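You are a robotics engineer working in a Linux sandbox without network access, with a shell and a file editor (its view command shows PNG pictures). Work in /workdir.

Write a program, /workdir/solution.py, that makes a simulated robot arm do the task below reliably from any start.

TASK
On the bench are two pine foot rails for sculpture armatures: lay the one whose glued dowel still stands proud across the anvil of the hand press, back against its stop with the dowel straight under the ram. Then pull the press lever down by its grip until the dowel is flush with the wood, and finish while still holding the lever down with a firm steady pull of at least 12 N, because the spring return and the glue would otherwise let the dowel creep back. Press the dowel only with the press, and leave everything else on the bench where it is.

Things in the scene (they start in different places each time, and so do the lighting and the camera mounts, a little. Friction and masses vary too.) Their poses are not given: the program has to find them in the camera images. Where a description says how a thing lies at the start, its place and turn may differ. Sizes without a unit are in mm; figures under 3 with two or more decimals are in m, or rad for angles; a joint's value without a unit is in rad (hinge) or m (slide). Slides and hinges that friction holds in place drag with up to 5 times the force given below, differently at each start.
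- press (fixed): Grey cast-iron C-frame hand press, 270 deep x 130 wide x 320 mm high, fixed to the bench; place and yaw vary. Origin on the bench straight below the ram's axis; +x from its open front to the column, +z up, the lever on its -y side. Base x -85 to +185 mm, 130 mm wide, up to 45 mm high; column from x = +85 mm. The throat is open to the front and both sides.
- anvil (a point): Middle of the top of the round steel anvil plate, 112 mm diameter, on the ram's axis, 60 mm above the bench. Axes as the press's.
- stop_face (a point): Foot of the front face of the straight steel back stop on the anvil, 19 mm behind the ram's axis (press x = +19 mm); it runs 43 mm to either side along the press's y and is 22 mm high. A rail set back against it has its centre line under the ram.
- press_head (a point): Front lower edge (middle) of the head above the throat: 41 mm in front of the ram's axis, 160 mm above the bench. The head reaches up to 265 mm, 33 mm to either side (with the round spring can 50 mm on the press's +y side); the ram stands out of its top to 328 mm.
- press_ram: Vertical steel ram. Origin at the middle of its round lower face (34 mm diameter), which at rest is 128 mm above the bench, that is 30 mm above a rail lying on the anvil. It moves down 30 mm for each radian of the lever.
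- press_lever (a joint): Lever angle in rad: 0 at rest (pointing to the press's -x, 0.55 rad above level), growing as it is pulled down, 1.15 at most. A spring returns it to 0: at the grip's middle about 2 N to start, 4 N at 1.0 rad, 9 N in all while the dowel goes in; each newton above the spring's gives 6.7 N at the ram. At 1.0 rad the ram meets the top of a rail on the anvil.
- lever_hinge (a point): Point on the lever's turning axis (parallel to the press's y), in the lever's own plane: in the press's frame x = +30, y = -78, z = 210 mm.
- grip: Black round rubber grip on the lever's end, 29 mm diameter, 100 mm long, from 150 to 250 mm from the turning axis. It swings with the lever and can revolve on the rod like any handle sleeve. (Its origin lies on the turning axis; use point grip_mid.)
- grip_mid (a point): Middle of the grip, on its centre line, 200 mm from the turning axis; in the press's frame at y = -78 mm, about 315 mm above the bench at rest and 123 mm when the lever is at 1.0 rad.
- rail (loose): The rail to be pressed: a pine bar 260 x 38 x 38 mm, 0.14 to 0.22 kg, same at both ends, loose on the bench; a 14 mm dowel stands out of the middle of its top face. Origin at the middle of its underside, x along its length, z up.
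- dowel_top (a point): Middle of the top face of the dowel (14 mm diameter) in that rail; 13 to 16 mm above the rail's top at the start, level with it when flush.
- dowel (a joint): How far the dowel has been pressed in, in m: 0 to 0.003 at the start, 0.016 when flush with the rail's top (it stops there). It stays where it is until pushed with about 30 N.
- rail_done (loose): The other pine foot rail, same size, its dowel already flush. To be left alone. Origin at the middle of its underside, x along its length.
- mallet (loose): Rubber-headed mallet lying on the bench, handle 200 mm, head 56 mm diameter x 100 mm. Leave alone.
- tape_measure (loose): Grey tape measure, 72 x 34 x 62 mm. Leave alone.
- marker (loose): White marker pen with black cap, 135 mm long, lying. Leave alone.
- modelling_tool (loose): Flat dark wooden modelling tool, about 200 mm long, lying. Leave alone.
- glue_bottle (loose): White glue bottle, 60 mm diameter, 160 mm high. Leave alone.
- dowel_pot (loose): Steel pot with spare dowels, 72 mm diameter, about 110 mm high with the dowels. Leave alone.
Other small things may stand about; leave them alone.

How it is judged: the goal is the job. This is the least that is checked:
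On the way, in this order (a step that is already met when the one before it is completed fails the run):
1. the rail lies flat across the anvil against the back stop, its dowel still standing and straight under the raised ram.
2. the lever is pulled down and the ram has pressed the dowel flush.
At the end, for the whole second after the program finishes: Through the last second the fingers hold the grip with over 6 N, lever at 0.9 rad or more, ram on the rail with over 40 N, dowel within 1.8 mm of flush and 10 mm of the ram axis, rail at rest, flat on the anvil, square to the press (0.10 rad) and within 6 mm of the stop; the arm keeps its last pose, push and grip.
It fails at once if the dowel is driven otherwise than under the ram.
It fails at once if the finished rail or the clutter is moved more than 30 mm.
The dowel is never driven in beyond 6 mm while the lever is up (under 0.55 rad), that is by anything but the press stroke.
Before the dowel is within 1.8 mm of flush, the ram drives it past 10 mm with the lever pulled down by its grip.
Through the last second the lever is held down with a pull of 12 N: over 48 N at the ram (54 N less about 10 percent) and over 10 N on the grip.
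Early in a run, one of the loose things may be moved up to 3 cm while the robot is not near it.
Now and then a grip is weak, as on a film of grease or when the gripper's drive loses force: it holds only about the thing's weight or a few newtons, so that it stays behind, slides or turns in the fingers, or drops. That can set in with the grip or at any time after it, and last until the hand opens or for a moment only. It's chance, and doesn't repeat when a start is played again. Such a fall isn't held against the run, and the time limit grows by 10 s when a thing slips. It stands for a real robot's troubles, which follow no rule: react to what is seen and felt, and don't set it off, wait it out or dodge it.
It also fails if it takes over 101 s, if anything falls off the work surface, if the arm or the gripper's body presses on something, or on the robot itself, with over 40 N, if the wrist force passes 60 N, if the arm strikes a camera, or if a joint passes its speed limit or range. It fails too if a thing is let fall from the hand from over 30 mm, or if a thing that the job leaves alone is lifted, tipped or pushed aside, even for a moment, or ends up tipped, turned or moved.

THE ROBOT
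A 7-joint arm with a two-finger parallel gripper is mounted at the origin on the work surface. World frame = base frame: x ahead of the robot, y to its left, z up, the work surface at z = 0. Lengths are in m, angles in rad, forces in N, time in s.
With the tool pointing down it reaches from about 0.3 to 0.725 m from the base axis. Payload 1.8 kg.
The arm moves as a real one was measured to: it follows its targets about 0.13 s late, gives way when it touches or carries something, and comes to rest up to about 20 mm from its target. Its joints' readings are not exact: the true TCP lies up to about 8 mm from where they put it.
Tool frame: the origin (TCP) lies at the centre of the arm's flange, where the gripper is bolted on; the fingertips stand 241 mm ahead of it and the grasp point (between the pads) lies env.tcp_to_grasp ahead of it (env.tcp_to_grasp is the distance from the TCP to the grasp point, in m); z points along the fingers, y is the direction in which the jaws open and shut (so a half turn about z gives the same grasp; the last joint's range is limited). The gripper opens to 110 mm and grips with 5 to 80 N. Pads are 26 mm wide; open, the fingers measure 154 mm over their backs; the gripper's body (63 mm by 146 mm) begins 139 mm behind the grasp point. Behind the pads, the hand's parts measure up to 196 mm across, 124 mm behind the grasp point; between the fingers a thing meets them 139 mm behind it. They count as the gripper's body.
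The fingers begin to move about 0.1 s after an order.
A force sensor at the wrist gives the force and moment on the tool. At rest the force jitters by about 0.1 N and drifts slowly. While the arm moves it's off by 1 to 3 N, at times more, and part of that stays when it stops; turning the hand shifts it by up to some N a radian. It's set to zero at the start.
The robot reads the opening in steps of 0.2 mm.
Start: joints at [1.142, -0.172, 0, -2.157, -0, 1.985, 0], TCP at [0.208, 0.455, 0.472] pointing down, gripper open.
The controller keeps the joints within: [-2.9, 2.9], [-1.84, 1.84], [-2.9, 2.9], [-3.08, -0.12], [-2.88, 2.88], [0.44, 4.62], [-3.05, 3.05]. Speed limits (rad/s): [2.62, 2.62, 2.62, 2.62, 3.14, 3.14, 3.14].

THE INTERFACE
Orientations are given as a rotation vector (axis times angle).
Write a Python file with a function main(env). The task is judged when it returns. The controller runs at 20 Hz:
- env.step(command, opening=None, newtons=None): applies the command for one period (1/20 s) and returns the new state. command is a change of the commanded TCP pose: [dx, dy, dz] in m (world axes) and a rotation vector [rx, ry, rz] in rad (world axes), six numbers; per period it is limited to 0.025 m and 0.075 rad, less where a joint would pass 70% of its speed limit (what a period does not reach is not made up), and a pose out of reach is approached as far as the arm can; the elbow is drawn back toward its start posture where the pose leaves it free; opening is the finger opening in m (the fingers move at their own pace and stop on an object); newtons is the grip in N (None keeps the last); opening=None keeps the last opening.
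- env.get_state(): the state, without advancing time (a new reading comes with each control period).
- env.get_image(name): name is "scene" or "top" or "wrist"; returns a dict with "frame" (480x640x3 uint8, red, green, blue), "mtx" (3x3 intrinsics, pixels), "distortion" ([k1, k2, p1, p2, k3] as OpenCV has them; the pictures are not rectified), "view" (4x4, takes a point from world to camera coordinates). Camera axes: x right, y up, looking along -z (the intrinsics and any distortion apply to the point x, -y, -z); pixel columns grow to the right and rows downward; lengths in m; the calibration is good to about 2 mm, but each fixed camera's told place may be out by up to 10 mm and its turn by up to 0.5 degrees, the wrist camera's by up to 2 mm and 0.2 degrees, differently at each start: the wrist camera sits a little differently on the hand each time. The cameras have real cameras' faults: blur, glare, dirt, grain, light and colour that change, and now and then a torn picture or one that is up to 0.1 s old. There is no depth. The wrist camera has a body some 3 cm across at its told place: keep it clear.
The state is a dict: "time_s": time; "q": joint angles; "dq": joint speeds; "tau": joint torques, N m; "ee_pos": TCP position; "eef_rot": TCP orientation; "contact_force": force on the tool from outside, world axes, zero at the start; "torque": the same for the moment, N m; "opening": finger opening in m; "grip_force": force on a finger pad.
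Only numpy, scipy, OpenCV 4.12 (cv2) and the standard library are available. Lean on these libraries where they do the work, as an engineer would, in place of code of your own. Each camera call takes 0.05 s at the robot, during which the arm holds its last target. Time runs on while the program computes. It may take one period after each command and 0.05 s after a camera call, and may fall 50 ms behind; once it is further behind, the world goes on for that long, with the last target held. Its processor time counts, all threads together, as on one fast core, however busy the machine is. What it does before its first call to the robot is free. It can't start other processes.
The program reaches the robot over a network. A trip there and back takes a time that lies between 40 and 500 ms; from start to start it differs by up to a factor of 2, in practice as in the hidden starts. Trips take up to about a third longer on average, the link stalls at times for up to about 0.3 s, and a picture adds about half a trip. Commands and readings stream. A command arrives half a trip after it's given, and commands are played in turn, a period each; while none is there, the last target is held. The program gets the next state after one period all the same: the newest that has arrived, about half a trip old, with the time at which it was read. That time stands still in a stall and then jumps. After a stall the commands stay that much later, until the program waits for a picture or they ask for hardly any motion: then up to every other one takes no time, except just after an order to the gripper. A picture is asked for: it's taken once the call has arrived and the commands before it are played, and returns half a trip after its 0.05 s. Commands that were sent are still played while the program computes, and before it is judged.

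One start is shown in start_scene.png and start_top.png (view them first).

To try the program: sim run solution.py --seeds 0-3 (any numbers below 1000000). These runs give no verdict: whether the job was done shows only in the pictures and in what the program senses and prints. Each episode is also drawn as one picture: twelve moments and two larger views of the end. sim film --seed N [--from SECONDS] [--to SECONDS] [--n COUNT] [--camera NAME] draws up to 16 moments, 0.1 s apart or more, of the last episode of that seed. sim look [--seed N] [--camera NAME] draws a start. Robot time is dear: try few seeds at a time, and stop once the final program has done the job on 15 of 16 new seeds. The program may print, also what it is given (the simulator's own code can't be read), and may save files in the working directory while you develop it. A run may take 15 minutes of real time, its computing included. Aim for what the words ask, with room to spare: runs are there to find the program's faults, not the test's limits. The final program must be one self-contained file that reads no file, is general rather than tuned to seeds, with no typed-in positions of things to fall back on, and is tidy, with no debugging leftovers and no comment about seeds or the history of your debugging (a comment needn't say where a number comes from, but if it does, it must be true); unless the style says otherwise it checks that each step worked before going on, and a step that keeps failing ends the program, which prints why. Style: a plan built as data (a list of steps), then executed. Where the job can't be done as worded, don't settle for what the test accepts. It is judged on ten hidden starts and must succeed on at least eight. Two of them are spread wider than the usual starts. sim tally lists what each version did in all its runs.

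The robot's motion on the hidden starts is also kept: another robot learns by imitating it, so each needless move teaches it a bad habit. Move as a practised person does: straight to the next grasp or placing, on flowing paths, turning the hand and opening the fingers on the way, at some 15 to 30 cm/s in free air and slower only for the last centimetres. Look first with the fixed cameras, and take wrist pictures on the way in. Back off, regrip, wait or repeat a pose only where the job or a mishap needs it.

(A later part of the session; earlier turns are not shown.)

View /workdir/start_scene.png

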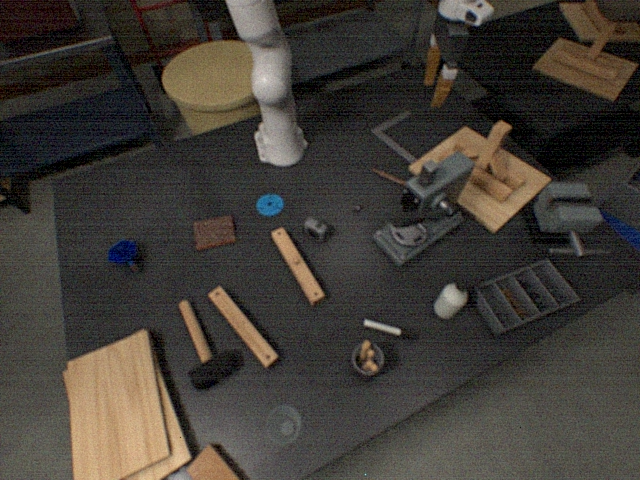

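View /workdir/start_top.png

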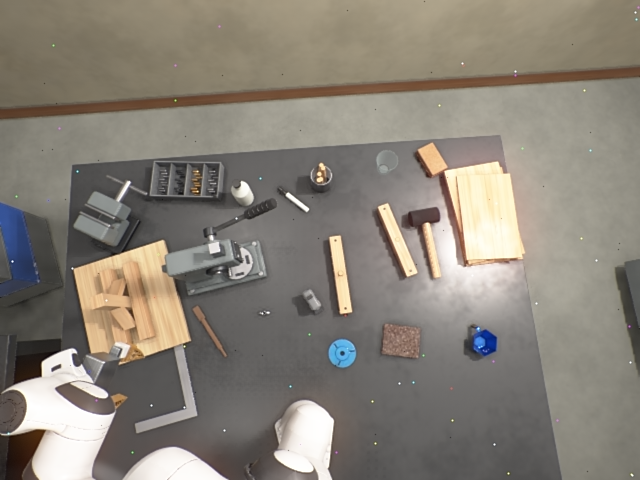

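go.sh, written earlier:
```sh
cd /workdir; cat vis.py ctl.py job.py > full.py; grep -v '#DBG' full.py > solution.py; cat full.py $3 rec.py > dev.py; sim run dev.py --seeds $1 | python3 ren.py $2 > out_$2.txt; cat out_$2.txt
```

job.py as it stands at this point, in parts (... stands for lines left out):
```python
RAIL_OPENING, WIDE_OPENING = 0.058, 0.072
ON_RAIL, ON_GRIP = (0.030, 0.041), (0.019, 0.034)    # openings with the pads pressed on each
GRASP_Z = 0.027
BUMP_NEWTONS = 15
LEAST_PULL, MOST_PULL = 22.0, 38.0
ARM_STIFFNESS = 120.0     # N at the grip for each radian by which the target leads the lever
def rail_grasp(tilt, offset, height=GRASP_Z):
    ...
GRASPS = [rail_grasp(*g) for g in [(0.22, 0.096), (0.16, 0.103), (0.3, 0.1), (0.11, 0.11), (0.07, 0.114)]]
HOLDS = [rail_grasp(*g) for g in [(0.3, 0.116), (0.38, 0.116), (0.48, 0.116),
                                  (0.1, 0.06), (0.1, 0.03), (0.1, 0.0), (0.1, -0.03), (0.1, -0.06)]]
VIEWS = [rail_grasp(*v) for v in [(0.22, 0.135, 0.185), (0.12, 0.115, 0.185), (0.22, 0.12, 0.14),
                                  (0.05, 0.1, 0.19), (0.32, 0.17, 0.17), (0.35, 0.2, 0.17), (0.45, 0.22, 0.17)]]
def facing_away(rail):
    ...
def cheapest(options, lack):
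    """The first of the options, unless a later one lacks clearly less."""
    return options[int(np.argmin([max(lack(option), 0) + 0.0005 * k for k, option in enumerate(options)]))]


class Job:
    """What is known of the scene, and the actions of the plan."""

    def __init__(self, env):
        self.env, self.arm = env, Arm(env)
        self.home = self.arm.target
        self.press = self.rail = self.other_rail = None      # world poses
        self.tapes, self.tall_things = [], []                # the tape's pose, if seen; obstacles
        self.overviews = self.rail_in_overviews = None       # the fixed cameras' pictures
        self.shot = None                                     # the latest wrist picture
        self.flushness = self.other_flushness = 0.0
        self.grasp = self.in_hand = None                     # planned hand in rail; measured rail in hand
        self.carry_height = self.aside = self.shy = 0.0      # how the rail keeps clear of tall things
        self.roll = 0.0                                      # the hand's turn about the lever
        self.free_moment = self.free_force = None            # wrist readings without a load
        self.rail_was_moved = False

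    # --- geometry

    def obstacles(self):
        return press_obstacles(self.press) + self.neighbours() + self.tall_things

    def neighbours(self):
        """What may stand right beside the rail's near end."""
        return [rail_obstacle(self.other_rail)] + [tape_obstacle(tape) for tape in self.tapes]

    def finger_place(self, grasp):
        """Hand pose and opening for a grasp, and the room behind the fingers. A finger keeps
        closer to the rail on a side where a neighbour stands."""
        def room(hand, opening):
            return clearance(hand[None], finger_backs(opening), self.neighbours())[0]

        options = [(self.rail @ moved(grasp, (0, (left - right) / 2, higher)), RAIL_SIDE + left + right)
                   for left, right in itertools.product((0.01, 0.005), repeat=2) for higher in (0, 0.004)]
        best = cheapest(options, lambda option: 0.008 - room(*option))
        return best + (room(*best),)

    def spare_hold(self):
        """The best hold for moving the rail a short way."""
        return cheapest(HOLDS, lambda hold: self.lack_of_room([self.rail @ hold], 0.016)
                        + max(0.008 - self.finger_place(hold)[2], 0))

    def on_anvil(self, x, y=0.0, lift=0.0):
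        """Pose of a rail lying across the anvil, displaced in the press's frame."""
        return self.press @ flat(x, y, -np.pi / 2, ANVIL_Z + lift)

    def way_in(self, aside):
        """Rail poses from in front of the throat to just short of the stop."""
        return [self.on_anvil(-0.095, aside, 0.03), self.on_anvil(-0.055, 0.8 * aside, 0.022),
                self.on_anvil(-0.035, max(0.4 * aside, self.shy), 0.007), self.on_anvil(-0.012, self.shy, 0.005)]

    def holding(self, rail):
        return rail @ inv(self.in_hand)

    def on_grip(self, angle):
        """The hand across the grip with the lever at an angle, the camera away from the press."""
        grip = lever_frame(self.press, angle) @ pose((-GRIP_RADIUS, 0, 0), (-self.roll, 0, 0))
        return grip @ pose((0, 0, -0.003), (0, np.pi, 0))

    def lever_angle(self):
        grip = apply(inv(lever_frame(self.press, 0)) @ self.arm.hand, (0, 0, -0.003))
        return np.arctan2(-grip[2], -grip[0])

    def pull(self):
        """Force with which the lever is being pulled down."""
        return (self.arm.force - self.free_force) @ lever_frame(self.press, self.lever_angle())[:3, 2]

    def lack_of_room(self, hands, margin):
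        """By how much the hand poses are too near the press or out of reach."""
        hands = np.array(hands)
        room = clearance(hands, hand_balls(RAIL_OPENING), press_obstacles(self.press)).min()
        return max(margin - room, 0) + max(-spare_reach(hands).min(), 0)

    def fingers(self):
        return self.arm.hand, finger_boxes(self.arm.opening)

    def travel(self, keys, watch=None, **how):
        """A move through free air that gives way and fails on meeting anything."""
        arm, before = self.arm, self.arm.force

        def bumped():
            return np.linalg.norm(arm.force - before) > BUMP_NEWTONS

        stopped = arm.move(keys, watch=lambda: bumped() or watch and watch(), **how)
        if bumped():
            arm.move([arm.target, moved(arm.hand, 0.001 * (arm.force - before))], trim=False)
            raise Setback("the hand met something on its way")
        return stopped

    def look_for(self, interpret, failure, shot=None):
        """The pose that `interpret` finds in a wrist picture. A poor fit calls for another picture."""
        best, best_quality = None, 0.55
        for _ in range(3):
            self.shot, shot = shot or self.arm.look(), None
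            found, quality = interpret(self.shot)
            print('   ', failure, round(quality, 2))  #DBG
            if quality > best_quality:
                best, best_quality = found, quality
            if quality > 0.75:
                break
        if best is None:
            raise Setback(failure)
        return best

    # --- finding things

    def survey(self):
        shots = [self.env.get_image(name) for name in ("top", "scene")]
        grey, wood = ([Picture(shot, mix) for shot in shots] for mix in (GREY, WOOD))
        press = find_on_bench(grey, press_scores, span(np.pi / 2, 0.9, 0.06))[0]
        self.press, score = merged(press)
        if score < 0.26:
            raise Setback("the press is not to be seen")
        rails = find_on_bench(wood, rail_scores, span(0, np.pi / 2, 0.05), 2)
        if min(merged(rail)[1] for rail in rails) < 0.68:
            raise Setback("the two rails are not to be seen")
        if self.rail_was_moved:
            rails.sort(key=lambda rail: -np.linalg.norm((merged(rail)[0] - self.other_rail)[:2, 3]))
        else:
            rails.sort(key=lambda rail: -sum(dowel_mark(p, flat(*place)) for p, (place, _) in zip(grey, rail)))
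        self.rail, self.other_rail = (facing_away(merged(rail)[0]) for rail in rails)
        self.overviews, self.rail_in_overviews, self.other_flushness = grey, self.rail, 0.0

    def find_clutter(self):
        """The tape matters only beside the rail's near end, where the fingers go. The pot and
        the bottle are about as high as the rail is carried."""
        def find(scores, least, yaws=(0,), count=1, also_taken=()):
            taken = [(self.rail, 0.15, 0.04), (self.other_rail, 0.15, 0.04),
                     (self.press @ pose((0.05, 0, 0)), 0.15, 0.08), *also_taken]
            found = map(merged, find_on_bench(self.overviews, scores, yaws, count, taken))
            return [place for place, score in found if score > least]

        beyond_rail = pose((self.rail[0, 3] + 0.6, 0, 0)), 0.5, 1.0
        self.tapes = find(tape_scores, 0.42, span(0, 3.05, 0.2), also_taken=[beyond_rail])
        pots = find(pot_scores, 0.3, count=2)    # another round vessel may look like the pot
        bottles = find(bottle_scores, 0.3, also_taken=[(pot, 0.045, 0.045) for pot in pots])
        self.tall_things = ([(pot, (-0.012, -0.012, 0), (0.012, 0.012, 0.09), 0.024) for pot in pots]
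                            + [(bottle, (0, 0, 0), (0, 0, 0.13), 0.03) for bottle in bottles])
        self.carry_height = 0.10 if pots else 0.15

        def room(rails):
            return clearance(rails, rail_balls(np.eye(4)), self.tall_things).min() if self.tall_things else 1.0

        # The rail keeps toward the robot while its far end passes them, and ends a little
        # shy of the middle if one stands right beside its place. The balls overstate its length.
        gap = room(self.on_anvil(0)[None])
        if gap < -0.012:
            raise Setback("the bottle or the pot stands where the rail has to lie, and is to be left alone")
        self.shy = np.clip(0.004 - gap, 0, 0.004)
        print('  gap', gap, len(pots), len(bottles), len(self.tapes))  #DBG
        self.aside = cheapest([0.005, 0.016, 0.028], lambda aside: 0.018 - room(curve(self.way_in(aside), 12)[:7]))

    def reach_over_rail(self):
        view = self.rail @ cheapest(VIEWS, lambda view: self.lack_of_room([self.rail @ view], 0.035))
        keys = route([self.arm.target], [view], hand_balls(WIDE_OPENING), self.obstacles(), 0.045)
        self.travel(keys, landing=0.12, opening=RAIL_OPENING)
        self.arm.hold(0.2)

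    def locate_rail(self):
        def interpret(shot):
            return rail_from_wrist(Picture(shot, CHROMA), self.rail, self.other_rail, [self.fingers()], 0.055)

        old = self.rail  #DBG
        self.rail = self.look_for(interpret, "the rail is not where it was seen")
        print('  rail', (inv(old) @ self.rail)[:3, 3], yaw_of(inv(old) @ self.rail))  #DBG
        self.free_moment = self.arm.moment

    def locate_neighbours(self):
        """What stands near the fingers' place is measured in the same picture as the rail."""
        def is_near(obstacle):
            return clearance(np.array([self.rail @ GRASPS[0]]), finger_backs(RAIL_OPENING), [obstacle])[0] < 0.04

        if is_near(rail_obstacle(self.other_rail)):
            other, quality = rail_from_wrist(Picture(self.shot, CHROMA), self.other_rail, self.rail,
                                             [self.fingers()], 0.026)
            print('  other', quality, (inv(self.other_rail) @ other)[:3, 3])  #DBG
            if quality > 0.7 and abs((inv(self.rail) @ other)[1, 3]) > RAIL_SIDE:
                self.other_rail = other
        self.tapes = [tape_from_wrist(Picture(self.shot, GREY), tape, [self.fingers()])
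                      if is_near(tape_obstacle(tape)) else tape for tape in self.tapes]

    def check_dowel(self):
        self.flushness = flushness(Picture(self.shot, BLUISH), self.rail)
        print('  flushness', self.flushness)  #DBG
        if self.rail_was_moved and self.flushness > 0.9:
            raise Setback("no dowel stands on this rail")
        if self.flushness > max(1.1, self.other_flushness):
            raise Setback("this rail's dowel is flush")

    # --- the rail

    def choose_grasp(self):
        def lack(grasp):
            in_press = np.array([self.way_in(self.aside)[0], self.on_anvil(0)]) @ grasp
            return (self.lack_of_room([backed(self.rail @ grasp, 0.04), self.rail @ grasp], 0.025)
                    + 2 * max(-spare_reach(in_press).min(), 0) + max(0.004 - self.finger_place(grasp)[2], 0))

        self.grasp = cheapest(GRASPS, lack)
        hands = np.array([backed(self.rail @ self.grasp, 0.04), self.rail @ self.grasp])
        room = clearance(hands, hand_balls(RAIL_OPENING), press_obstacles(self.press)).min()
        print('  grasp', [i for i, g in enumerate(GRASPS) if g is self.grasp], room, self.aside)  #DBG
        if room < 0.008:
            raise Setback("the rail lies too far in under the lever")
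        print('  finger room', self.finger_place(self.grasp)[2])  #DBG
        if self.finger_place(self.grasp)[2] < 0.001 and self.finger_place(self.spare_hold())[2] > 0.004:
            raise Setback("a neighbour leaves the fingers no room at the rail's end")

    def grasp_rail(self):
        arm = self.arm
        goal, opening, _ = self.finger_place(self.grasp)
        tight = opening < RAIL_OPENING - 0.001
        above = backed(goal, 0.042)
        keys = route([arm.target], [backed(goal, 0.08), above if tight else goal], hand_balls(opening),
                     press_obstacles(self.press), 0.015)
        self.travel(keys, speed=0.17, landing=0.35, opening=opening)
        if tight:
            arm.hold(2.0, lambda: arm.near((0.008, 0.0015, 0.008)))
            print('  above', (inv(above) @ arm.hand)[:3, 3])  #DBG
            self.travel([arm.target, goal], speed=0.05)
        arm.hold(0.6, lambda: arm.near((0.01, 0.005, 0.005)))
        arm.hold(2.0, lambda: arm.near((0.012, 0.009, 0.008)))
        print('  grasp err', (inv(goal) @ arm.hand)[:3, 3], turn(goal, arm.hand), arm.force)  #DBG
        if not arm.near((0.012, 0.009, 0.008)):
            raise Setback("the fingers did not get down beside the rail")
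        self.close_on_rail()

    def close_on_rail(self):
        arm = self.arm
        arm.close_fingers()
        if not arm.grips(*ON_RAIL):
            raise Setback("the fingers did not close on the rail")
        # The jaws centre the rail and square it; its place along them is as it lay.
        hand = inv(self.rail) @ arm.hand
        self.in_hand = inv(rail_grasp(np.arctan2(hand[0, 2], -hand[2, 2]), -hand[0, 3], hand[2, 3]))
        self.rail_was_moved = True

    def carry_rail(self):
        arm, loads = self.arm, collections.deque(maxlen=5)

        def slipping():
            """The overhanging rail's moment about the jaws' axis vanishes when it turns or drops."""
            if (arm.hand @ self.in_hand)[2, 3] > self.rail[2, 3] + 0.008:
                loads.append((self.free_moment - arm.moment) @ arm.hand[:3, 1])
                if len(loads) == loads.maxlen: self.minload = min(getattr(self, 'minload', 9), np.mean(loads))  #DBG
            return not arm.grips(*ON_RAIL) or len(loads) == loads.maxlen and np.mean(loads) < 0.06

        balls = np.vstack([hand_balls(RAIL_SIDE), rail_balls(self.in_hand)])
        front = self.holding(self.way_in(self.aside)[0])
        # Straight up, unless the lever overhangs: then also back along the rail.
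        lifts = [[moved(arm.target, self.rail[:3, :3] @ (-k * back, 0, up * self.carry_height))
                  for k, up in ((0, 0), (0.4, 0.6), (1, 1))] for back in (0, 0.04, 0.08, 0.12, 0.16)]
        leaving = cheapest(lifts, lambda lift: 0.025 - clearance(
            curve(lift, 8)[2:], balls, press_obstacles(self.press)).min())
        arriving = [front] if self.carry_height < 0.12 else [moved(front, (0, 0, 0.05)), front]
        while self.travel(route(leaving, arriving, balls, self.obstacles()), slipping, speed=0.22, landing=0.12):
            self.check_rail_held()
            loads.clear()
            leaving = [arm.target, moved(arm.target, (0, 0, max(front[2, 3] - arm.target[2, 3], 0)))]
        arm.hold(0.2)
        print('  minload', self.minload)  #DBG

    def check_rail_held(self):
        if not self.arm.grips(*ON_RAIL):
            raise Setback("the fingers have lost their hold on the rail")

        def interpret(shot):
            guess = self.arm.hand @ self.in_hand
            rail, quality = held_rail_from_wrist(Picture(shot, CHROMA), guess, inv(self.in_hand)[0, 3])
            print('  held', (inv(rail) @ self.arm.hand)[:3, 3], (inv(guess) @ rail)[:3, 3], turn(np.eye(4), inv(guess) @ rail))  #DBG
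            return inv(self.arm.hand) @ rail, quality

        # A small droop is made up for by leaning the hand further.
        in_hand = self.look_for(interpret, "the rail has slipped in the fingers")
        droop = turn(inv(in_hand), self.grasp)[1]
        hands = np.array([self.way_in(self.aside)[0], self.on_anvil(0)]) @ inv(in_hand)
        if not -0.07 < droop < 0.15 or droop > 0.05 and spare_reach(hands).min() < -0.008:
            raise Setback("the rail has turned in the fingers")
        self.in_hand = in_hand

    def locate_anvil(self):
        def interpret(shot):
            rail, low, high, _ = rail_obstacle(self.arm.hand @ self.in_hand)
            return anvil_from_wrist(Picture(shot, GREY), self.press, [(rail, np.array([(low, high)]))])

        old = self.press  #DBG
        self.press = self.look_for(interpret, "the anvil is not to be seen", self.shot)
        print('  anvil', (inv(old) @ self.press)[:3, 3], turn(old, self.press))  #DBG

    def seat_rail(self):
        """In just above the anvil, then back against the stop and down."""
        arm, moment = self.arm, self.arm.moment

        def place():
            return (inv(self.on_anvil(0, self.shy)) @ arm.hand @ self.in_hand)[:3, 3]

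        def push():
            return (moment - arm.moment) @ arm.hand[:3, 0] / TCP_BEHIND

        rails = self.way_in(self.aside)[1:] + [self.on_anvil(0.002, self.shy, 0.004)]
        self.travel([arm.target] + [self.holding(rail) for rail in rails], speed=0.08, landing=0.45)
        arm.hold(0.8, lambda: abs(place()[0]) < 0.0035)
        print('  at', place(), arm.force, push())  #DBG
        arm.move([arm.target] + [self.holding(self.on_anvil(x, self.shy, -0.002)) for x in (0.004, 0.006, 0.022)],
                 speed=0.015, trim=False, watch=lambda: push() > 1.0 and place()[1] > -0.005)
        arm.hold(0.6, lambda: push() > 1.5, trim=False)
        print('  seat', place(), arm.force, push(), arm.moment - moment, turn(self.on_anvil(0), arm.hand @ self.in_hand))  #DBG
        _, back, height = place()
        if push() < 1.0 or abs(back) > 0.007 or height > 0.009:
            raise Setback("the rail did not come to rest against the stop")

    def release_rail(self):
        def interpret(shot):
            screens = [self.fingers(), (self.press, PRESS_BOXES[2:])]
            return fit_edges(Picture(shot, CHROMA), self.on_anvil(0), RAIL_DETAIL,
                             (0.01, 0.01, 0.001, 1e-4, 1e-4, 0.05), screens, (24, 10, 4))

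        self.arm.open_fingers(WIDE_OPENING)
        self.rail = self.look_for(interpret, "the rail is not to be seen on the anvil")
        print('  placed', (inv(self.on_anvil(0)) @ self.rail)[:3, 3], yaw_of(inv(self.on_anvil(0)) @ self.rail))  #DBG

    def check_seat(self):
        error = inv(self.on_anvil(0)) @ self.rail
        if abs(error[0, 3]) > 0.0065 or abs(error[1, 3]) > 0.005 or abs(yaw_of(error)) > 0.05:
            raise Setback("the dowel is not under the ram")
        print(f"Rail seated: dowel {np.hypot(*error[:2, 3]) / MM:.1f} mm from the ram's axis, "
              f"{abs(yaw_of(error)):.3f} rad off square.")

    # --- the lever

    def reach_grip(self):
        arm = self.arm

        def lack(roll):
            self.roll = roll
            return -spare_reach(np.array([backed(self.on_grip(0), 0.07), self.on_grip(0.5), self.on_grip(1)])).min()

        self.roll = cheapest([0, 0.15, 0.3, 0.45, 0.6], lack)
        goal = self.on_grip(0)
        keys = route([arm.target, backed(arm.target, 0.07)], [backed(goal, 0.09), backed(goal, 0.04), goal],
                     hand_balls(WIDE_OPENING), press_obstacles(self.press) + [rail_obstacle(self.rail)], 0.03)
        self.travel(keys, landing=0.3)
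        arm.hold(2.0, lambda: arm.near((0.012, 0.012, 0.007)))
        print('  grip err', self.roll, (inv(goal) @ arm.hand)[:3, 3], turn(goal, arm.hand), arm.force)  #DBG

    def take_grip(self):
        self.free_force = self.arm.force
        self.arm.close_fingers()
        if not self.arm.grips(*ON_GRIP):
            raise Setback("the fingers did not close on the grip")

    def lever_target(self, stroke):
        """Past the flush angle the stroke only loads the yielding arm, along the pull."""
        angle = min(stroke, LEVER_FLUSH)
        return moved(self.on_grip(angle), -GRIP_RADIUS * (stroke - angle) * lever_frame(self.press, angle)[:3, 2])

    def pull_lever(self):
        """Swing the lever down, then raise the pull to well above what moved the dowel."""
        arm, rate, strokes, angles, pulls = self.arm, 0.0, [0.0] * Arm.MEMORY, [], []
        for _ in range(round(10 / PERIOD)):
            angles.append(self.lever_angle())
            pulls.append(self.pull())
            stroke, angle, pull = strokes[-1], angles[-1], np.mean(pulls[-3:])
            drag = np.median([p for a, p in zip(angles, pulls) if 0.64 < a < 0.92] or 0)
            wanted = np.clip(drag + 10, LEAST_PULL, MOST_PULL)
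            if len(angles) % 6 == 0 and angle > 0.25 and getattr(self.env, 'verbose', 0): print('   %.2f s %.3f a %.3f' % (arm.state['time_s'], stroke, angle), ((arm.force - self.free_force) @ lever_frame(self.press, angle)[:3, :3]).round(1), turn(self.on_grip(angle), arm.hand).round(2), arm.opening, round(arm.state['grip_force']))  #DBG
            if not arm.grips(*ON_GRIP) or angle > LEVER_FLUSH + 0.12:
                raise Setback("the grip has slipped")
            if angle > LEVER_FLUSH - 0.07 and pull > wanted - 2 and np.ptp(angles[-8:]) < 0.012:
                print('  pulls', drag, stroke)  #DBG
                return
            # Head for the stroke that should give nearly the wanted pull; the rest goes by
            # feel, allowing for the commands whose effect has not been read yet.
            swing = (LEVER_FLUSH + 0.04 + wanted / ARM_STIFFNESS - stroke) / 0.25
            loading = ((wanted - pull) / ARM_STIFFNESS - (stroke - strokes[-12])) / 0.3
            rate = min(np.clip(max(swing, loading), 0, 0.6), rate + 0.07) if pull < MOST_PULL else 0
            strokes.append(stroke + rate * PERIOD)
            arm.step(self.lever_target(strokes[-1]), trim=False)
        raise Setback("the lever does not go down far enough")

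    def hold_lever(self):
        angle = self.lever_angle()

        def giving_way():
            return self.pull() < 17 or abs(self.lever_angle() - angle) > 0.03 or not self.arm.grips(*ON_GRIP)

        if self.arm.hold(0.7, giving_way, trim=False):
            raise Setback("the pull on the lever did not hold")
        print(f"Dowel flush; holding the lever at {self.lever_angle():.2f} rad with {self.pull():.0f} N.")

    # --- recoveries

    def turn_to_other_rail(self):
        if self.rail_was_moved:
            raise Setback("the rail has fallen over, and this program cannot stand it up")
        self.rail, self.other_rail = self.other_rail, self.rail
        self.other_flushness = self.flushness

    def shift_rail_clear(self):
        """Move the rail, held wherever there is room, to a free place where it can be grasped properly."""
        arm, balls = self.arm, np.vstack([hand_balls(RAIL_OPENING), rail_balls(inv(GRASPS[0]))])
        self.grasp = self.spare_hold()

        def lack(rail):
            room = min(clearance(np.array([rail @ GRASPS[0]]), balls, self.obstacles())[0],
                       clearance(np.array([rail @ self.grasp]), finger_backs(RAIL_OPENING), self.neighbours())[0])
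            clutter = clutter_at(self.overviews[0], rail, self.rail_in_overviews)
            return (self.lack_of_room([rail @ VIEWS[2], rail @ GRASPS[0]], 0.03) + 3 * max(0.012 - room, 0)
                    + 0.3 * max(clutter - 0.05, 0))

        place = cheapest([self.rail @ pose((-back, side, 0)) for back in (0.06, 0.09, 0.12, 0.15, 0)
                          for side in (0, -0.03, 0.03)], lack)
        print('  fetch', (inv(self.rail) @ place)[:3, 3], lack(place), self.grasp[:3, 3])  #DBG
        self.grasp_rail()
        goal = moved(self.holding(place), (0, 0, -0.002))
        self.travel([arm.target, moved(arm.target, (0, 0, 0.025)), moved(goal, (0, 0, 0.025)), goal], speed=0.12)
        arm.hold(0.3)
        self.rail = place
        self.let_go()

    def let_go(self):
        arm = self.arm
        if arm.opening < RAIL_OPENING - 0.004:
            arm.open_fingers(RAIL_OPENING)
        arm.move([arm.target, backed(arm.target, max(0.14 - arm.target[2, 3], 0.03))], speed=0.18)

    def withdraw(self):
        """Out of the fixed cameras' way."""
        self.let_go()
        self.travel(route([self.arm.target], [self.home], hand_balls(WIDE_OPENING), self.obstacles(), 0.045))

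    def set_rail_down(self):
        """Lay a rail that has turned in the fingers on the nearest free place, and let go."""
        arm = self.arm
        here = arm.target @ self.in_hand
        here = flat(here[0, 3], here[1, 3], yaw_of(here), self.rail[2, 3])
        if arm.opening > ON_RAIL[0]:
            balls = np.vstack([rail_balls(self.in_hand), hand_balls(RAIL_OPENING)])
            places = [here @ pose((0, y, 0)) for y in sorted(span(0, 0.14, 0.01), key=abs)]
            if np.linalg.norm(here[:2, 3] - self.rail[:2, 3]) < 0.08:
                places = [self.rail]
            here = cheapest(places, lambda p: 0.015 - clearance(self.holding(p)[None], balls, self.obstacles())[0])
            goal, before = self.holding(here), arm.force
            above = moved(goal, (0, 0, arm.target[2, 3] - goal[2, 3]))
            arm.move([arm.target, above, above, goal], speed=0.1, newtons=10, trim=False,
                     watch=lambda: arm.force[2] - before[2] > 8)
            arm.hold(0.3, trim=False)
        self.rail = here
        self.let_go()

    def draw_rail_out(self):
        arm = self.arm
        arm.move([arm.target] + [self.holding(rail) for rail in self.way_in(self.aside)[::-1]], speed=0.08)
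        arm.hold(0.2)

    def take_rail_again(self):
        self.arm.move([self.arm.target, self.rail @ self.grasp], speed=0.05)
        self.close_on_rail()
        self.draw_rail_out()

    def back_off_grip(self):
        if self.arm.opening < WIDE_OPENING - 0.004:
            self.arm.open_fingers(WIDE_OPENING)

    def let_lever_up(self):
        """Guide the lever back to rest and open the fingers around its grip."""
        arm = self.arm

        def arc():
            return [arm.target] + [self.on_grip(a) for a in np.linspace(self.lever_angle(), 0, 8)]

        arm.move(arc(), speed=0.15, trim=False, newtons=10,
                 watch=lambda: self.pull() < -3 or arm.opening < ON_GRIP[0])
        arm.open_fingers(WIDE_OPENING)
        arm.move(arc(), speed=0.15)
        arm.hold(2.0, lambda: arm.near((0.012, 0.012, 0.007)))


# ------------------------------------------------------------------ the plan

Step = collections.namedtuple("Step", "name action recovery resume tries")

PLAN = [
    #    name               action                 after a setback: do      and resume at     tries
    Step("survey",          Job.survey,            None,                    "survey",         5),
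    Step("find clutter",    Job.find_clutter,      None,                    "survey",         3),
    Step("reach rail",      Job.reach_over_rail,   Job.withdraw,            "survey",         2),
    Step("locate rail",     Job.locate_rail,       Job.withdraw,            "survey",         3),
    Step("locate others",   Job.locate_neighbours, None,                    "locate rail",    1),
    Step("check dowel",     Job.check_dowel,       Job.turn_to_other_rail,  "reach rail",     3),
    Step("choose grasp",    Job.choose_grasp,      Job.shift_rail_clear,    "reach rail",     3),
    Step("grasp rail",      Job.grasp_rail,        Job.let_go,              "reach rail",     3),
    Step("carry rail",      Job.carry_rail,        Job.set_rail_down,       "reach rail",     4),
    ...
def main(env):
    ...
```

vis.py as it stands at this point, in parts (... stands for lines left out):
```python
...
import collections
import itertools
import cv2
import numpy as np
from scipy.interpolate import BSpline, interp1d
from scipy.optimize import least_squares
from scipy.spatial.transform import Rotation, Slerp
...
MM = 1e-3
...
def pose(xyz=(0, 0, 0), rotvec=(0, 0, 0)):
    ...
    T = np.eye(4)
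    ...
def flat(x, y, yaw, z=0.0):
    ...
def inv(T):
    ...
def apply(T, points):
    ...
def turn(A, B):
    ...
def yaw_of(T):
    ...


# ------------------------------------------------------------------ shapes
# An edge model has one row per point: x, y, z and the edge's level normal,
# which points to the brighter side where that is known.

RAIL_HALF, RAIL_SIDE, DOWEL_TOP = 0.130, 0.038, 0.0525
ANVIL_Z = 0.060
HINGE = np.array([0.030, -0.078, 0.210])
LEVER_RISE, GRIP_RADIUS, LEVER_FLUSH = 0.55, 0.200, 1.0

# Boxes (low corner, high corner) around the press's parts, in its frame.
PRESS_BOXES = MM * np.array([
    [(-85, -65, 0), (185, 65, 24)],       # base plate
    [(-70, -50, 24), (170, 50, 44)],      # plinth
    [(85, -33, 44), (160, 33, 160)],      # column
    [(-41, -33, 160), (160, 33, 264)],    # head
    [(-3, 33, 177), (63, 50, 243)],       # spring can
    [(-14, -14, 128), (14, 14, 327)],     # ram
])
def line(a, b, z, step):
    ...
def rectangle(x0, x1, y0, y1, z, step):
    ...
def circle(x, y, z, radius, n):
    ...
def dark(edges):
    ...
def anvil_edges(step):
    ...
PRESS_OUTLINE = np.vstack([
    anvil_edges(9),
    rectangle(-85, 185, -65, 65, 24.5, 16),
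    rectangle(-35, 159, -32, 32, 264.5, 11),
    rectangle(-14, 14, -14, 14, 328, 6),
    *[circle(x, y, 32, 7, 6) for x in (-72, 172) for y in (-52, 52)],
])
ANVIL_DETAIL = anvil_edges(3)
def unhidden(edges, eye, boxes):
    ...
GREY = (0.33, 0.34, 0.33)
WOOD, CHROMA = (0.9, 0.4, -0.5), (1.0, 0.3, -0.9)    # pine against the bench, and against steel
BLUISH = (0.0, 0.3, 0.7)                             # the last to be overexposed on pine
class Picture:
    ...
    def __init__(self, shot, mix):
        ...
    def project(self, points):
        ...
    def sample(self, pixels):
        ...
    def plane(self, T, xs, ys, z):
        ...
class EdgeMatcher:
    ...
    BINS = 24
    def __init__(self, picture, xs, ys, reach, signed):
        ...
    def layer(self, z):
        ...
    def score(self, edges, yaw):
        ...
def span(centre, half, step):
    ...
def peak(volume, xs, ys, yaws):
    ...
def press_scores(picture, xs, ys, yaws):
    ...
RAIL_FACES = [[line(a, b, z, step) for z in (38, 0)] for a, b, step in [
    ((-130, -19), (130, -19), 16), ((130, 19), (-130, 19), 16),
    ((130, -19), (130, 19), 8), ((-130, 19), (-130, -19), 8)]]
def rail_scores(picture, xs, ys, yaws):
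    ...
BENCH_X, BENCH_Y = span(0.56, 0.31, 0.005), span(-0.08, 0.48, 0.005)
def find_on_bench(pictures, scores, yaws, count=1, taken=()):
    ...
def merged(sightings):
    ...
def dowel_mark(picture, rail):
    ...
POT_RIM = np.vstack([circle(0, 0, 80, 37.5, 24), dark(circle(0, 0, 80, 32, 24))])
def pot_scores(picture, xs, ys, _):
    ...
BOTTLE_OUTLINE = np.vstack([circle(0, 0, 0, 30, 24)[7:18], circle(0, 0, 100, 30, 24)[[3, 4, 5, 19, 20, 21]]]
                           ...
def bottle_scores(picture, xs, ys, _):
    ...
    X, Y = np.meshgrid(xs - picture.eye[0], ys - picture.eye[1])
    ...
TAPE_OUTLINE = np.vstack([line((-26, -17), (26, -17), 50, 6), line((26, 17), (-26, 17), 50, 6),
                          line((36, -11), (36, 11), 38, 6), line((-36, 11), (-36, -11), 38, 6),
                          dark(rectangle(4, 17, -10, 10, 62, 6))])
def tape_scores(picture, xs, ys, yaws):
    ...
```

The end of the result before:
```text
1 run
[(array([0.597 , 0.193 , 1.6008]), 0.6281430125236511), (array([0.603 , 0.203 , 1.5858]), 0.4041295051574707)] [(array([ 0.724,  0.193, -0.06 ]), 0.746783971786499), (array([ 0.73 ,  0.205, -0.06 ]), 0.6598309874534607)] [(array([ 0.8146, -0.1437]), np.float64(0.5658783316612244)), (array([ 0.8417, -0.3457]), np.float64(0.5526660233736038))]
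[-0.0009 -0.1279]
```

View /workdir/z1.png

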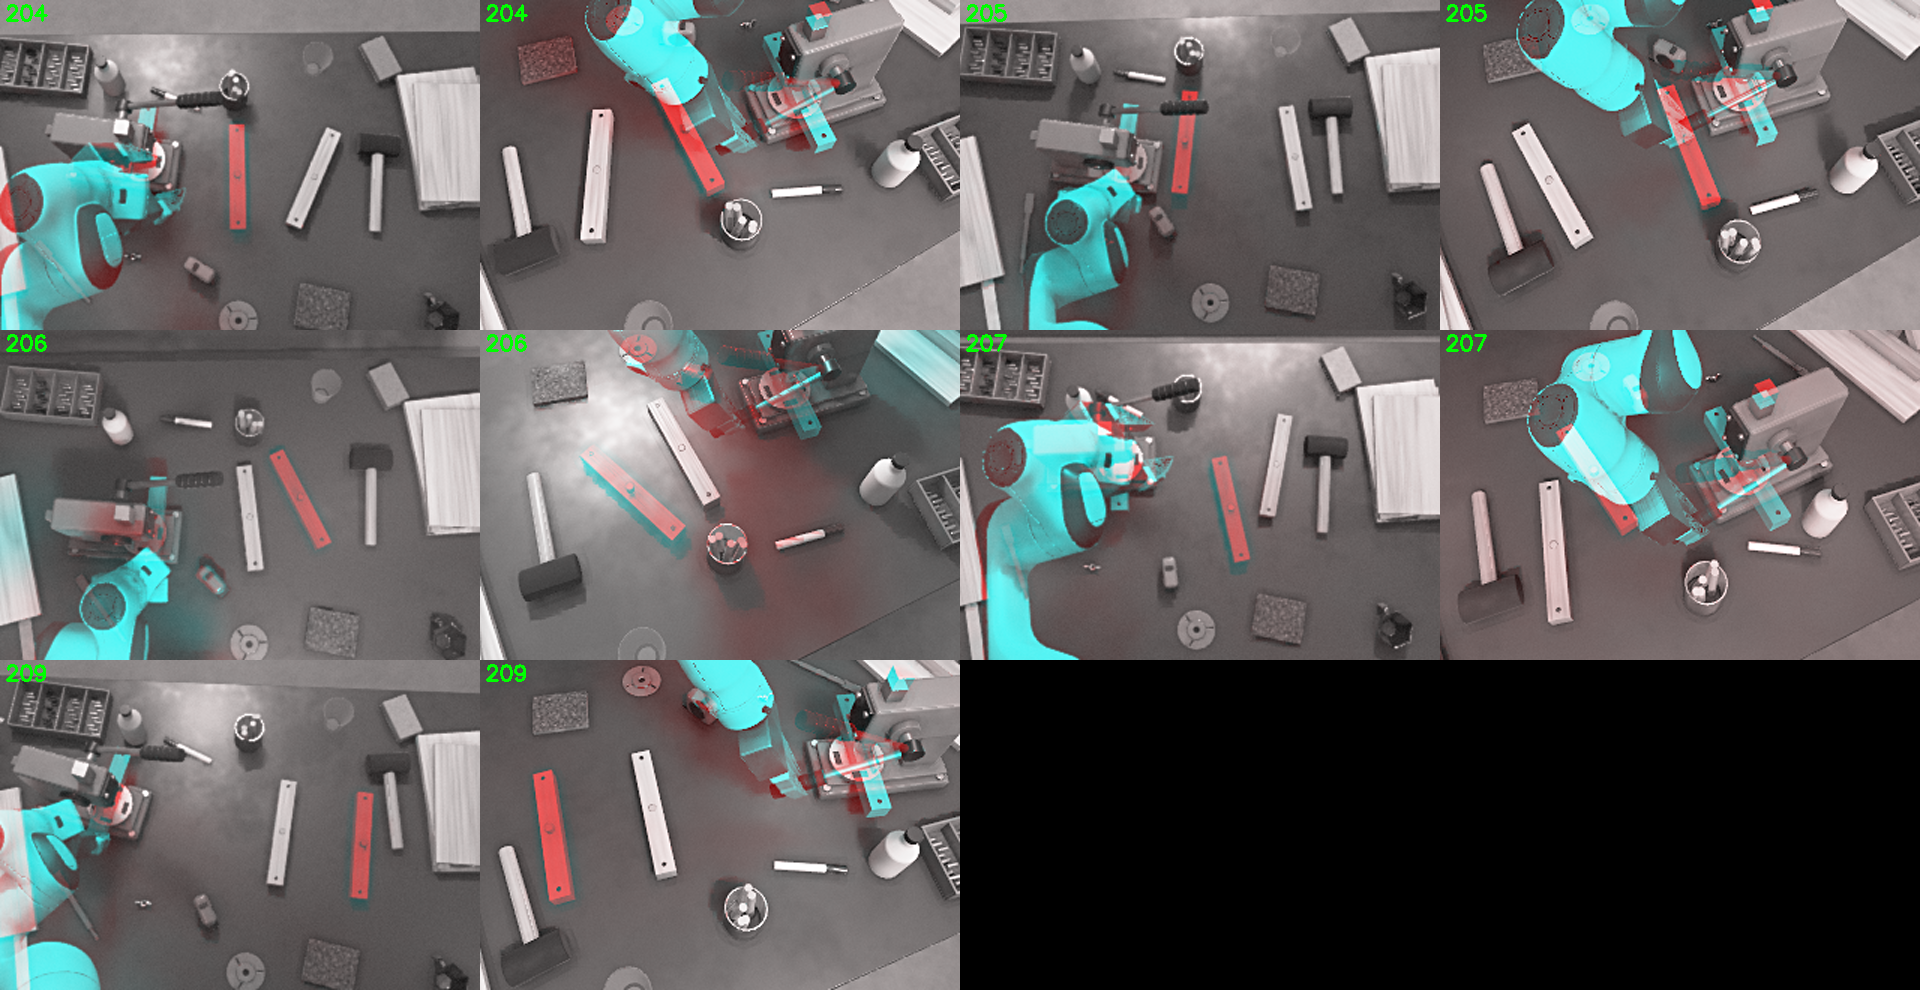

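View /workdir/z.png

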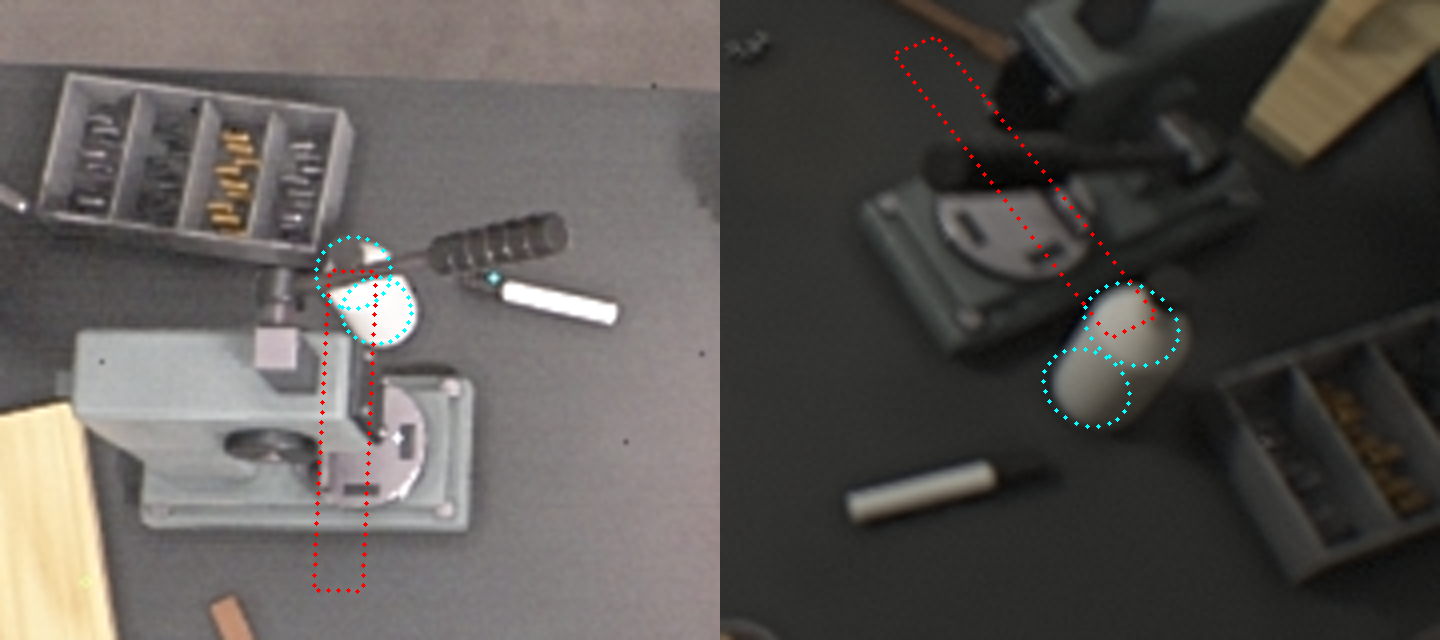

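```bash
cd /workdir && sim film --seed 206 --from 8 --to 20 --n 16 --camera wrist; sim film --seed 206 --from 8 --to 20 --n 16 --camera scene
```

```text
picture: /workdir/pics/part_62_206.png
picture: /workdir/pics/part_63_206.png
```

View /workdir/pics/part_62_206.png

View /workdir/pics/part_63_206.png

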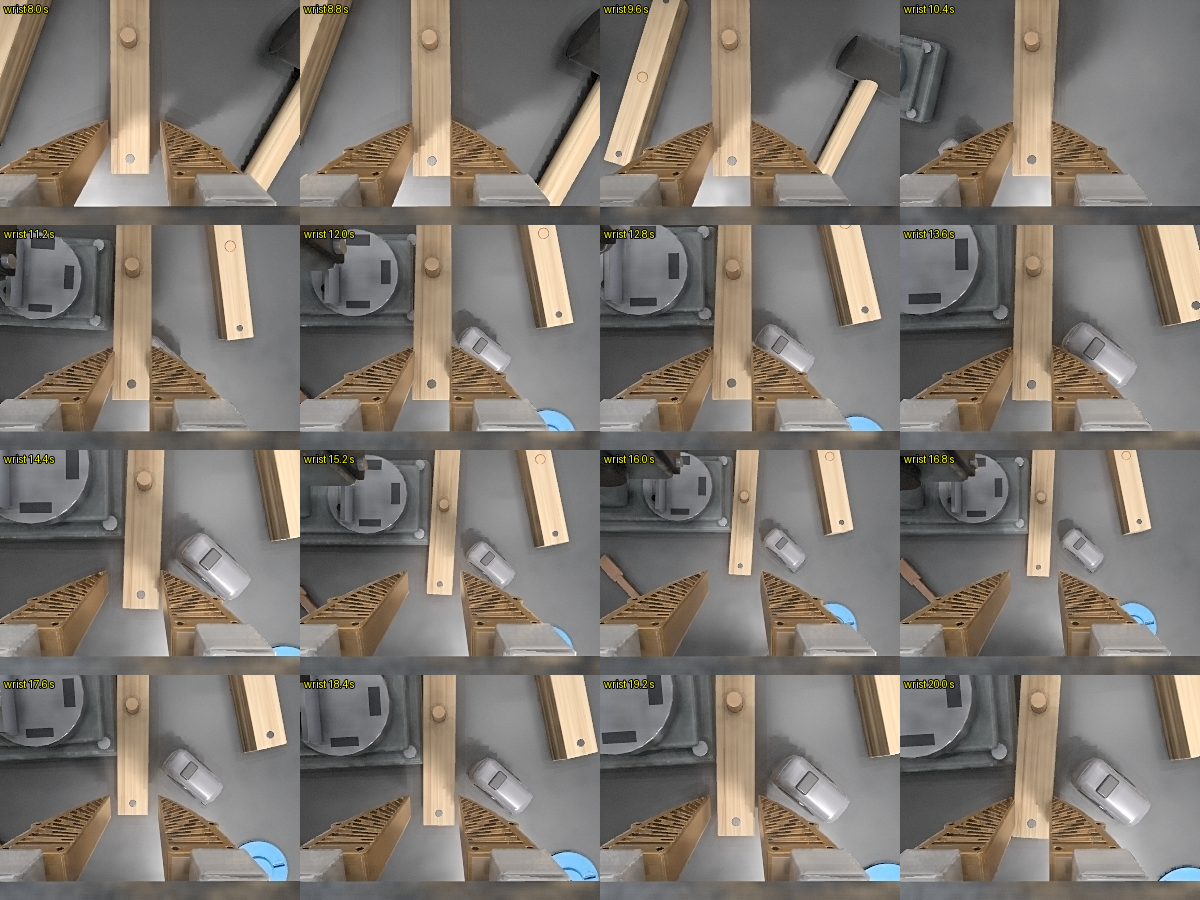

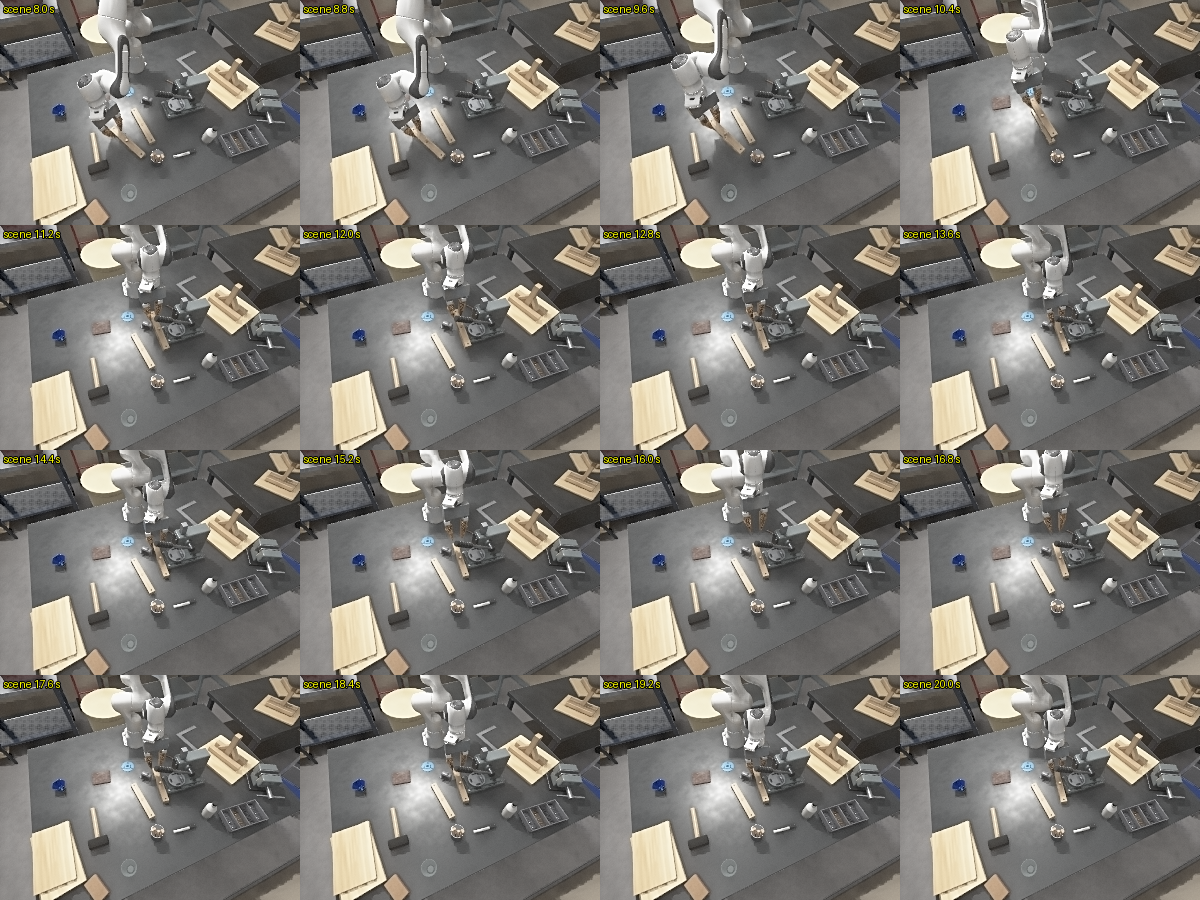

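```bash
cd /workdir && python3 - <<'E'
j=open('job.py').read()
j=j.replace('''        self.carry_height = self.aside''','''        self.lift, self.droop = None, 0.0                    # how the rail left the bench; how it hangs
        self.carry_height = self.aside''',1)
j=j.replace('''        leaving = cheapest(lifts, lambda lift''','''        leaving = self.lift = cheapest(lifts, lambda lift''')
j=j.replace('''        arm, loads = self.arm, collections.deque(maxlen=5)
''','''        arm, loads, self.droop = self.arm, collections.deque(maxlen=5), np.inf
''')
j=j.replace('''    def check_rail_held(self):
''','''    def check_rail_held(self):
        self.droop = np.inf
''')
a=j.index("        # A small droop is made up for")
b=j.index("    def locate_anvil")
j=j[:a]+'''        in_hand = self.look_for(interpret, "the rail has slipped in the fingers")
        droop = turn(inv(in_hand), self.grasp)[1]
        print('  droop', droop)  #DBG
        # A small droop is made up for by leaning the hand further. Where the arm cannot lean so
        # far, the rail lands on the anvil's far edge and settles when it is let go.
        hands = np.array([self.way_in(self.aside)[0], self.on_anvil(0)]) @ inv(in_hand)
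        sag = droop if droop > 0.05 and spare_reach(hands).min() < -0.008 else 0.0
        if not -0.07 < droop < 0.15 or sag > 0.1:
            self.droop = abs(droop)
            raise Setback("the rail has turned in the fingers")
        self.in_hand = in_hand @ pose((0, 0, -ANVIL_RADIUS * sag), (0, -sag, 0))

'''+j[b:]
a=j.index("    def shift_rail_clear")
b=j.index("        print('  fetch'")
j=j[:a]+'''    def free_place(self, rail, shifts):
        """The first of these (back, aside) shifts of a rail's pose where it can be laid on the
        bench and grasped again."""
        balls = np.vstack([hand_balls(RAIL_OPENING), rail_balls(inv(GRASPS[0]))])

        def lack(place):
            room = min(clearance(np.array([place @ GRASPS[0]]), balls, self.obstacles())[0],
                       clearance(np.array([place @ self.grasp]), finger_backs(RAIL_OPENING), self.neighbours())[0])
            clutter = clutter_at(self.overviews[0], place, self.rail_in_overviews)
            return (self.lack_of_room([place @ VIEWS[2], place @ GRASPS[0]], 0.03) + 3 * max(0.012 - room, 0)
                    + 0.3 * max(clutter - 0.05, 0))

        return cheapest([rail @ pose((-back, aside, 0)) for back, aside in shifts], lack)

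    def shift_rail_clear(self):
        """Move the rail, held wherever there is room, to where it can be grasped properly."""
        arm, self.grasp = self.arm, self.spare_hold()
        place = self.free_place(self.rail, itertools.product((0.06, 0.09, 0.12, 0.15, 0), (0, -0.03, 0.03)))
'''+j[b:]
j=j.replace("(inv(self.rail) @ place)[:3, 3], lack(place), self.grasp[:3, 3])","(inv(self.rail) @ place)[:3, 3], self.grasp[:3, 3])")
a=j.index("    def set_rail_down")
b=j.index("    def draw_rail_out")
j=j[:a]+'''    def set_rail_down(self):
        """A rail that is held firmly again goes back to where it lay; one that hangs is laid
        on the nearest free place."""
        arm = self.arm
        if self.droop < 0.3:
            keys = [moved(key, (0, 0, 0.23 * self.droop)) for key in [arm.target] + self.lift[:0:-1]]
            balls = np.vstack([hand_balls(RAIL_SIDE), rail_balls(self.in_hand)])
            self.travel(route([arm.target, keys[0]], keys[1:], balls, self.obstacles()), speed=0.2)
        here = arm.target @ self.in_hand
        here = flat(here[0, 3], here[1, 3], yaw_of(here), self.rail[2, 3])
        if arm.opening > ON_RAIL[0]:
            shifts = sorted(itertools.product((0, 0.04, 0.08), span(0, 0.14, 0.02)), key=np.linalg.norm)
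            near_origin = np.linalg.norm(here[:2, 3] - self.rail[:2, 3]) < 0.08
            old = here  #DBG
            here = self.rail if near_origin else self.free_place(here, shifts)
            print('  down', near_origin, (inv(old) @ here)[:2, 3], self.finger_room(here) if 0 else '')  #DBG
            goal, before = self.holding(here), arm.force
            above = moved(goal, (0, 0, arm.target[2, 3] - goal[2, 3]))
            arm.move([arm.target, above], speed=0.15)
            # A light grip lets the rail turn level as it lands.
            arm.move([above, goal], speed=0.1, newtons=10, watch=lambda: arm.force[2] - before[2] > 8)
            arm.hold(0.3, trim=False)
        self.rail = here
        self.let_go()

'''+j[b:]
j=j.replace(", self.finger_room(here) if 0 else ''","")
open('job.py','w').write(j)
v=open('vis.py').read()
v=v.replace("ANVIL_Z = 0.060","ANVIL_Z, ANVIL_RADIUS = 0.060, 0.056")
open('vis.py','w').write(v)
E
cat > weak2.py <<'E'

# dev only: 5 N grip from period START of the first carry for LAST periods; MASK hides the force drop (as grease would)
_cur = dict(name=None, n=0)
def _wrap(step):
    def act(job):
        _cur.update(name=step.name, n=0)
        return step.action(job)
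    return step._replace(action=act)
PLAN = [_wrap(s) for s in PLAN]
class _Weak:
    def __init__(s, env): s.env=env; s.tcp_to_grasp=env.tcp_to_grasp; s.k=None; s.get_image=env.get_image
    def fix(s, st):
        return dict(st, grip_force=75.) if MASK and s.k is not None and s.k<LAST+16 and st['grip_force']>1 else st
    def get_state(s): return s.fix(s.env.get_state())
    def step(s, c, **k):
        _cur['n'] += 1
        if s.k is None and _cur['name']=='carry rail' and _cur['n']>=START: s.k=0; k=dict(k,newtons=5); print('   FAULT')
        elif s.k is not None:
            s.k+=1
            if s.k==LAST and _cur['name']=='carry rail': k=dict(k,newtons=75)
        return s.fix(s.env.step(c, **k))
_m0 = main
def main(env): _m0(_Weak(env))
E
(echo "START,LAST,MASK=22,14,1"; cat weak2.py) > ex.py; bash go.sh 206 k ex.py; sim tally | tail -2
```

```text
seed 206: ran (35.79 s, 0.88 s of it while the program computed)
  peaks (forces smoothed over 0.04 s; joint_speed as a share of its limit): {'wrist_N': 26.27, 'joint_speed': 0.46}
  printed:
    0.0 survey
    0.0 find clutter
      gap 0.12326596045506782 2 1 1
    0.0 reach rail
    5.3 locate rail
        the rail is not where it was seen 0.97
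      rail [ 0.0286 -0.0131  0.0027] -0.002526508952000979
    5.8 locate others
    5.8 check dowel
      flushness 0.09609574
    5.8 choose grasp
      grasp [0] 0.19282855713188754 0.005
      finger room 0.09401698612410615
    5.8 grasp rail
      grasp err [-0.0024  0.0006 -0.0039] [-0.0014  0.0083  0.0012] [ 0.0469  0.7056 -0.707 ]
    8.3 carry rail
       FAULT
      held [-0.0935 -0.0001  0.0238] [0.001  0.0002 0.0056] [-0.     -0.0176  0.0003]
        the rail has slipped in the fingers 0.5
      held [-0.0934 -0.0001  0.0242] [0.0012 0.0002 0.0066] [ 0.     -0.0325  0.0014]
        the rail has slipped in the fingers 0.5
      held [-0.0936 -0.0001  0.0234] [0.0011 0.0002 0.0061] [-0.     -0.0188  0.001 ]
        the rail has slipped in the fingers 0.48
    Setback at 'carry rail': the rail has slipped in the fingers.
      down False [-0.04 -0.14]
    16.4 reach rail
    17.3 locate rail
        the rail is not where it was seen 0.94
      rail [ 0.0027  0.0016 -0.0003] 0.0011531100690361964
    17.8 locate others
      other 0.43956043956043955 [-0.0168  0.0051  0.0007]
    17.8 check dowel
      flushness 0.25456315
    17.8 choose grasp
      grasp [0] 0.1857950282956798 0.005
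      finger room 0.012128260668874569
    17.8 grasp rail
      grasp err [-0.0018 -0.0008 -0.0047] [ 0.0029  0.0024 -0.0023] [ 0.5084  0.3069 -0.6712]
    20.2 carry rail
      minload 0.04210089450385493
    22.4 check hold
      held [-0.0965  0.0002  0.0318] [-0.0002  0.0003 -0.0019] [0.     0.0056 0.0051]
        the rail has slipped in the fingers 0.92
      droop 0.005118046867091095
    22.9 locate anvil
        the anvil is not to be seen 0.99
      anvil [ 0.0045 -0.0091  0.0037] [ 0.     -0.      0.0114]
    22.9 seat rail
      at [-0.0018 -0.0213  0.0052] [ 0.1118  0.7403 -1.7455] -0.08241229534041568
      seat [-0.0011  0.001  -0.0009] [ 0.3012 -1.6752 -1.9194] 3.974015947757636 [-0.8304 -0.0023 -0.3524] [ 0.0133 -0.0002 -0.0084]
    25.5 release rail
        the rail is not to be seen on the anvil 0.99
      placed [-0.0016  0.0002 -0.0026] -0.014939042752660869
    26.4 check seat
    Rail seated: dowel 1.6 mm from the ram's axis, 0.015 rad off square.
    26.4 reach grip
      grip err 0 [-0.0065 -0.0093 -0.0067] [0.0234 0.0285 0.0003] [ 1.2137 -0.1324  0.276 ]
    30.0 take grip
    30.6 pull lever
      pulls 7.4662409743842115 1.2202408615892057
    33.5 hold lever
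    Dowel flush; holding the lever at 1.00 rad with 25 N.
seed 206 drawn, picture: /workdir/pics/film_117_206.png
1 run
version 17, dev.py: 1 runs, on seeds 206; peak wrist force 26 N, highest fall 0 mm, largest shift of a thing to be left alone 165 mm
The program as it stands hasn't run.
```

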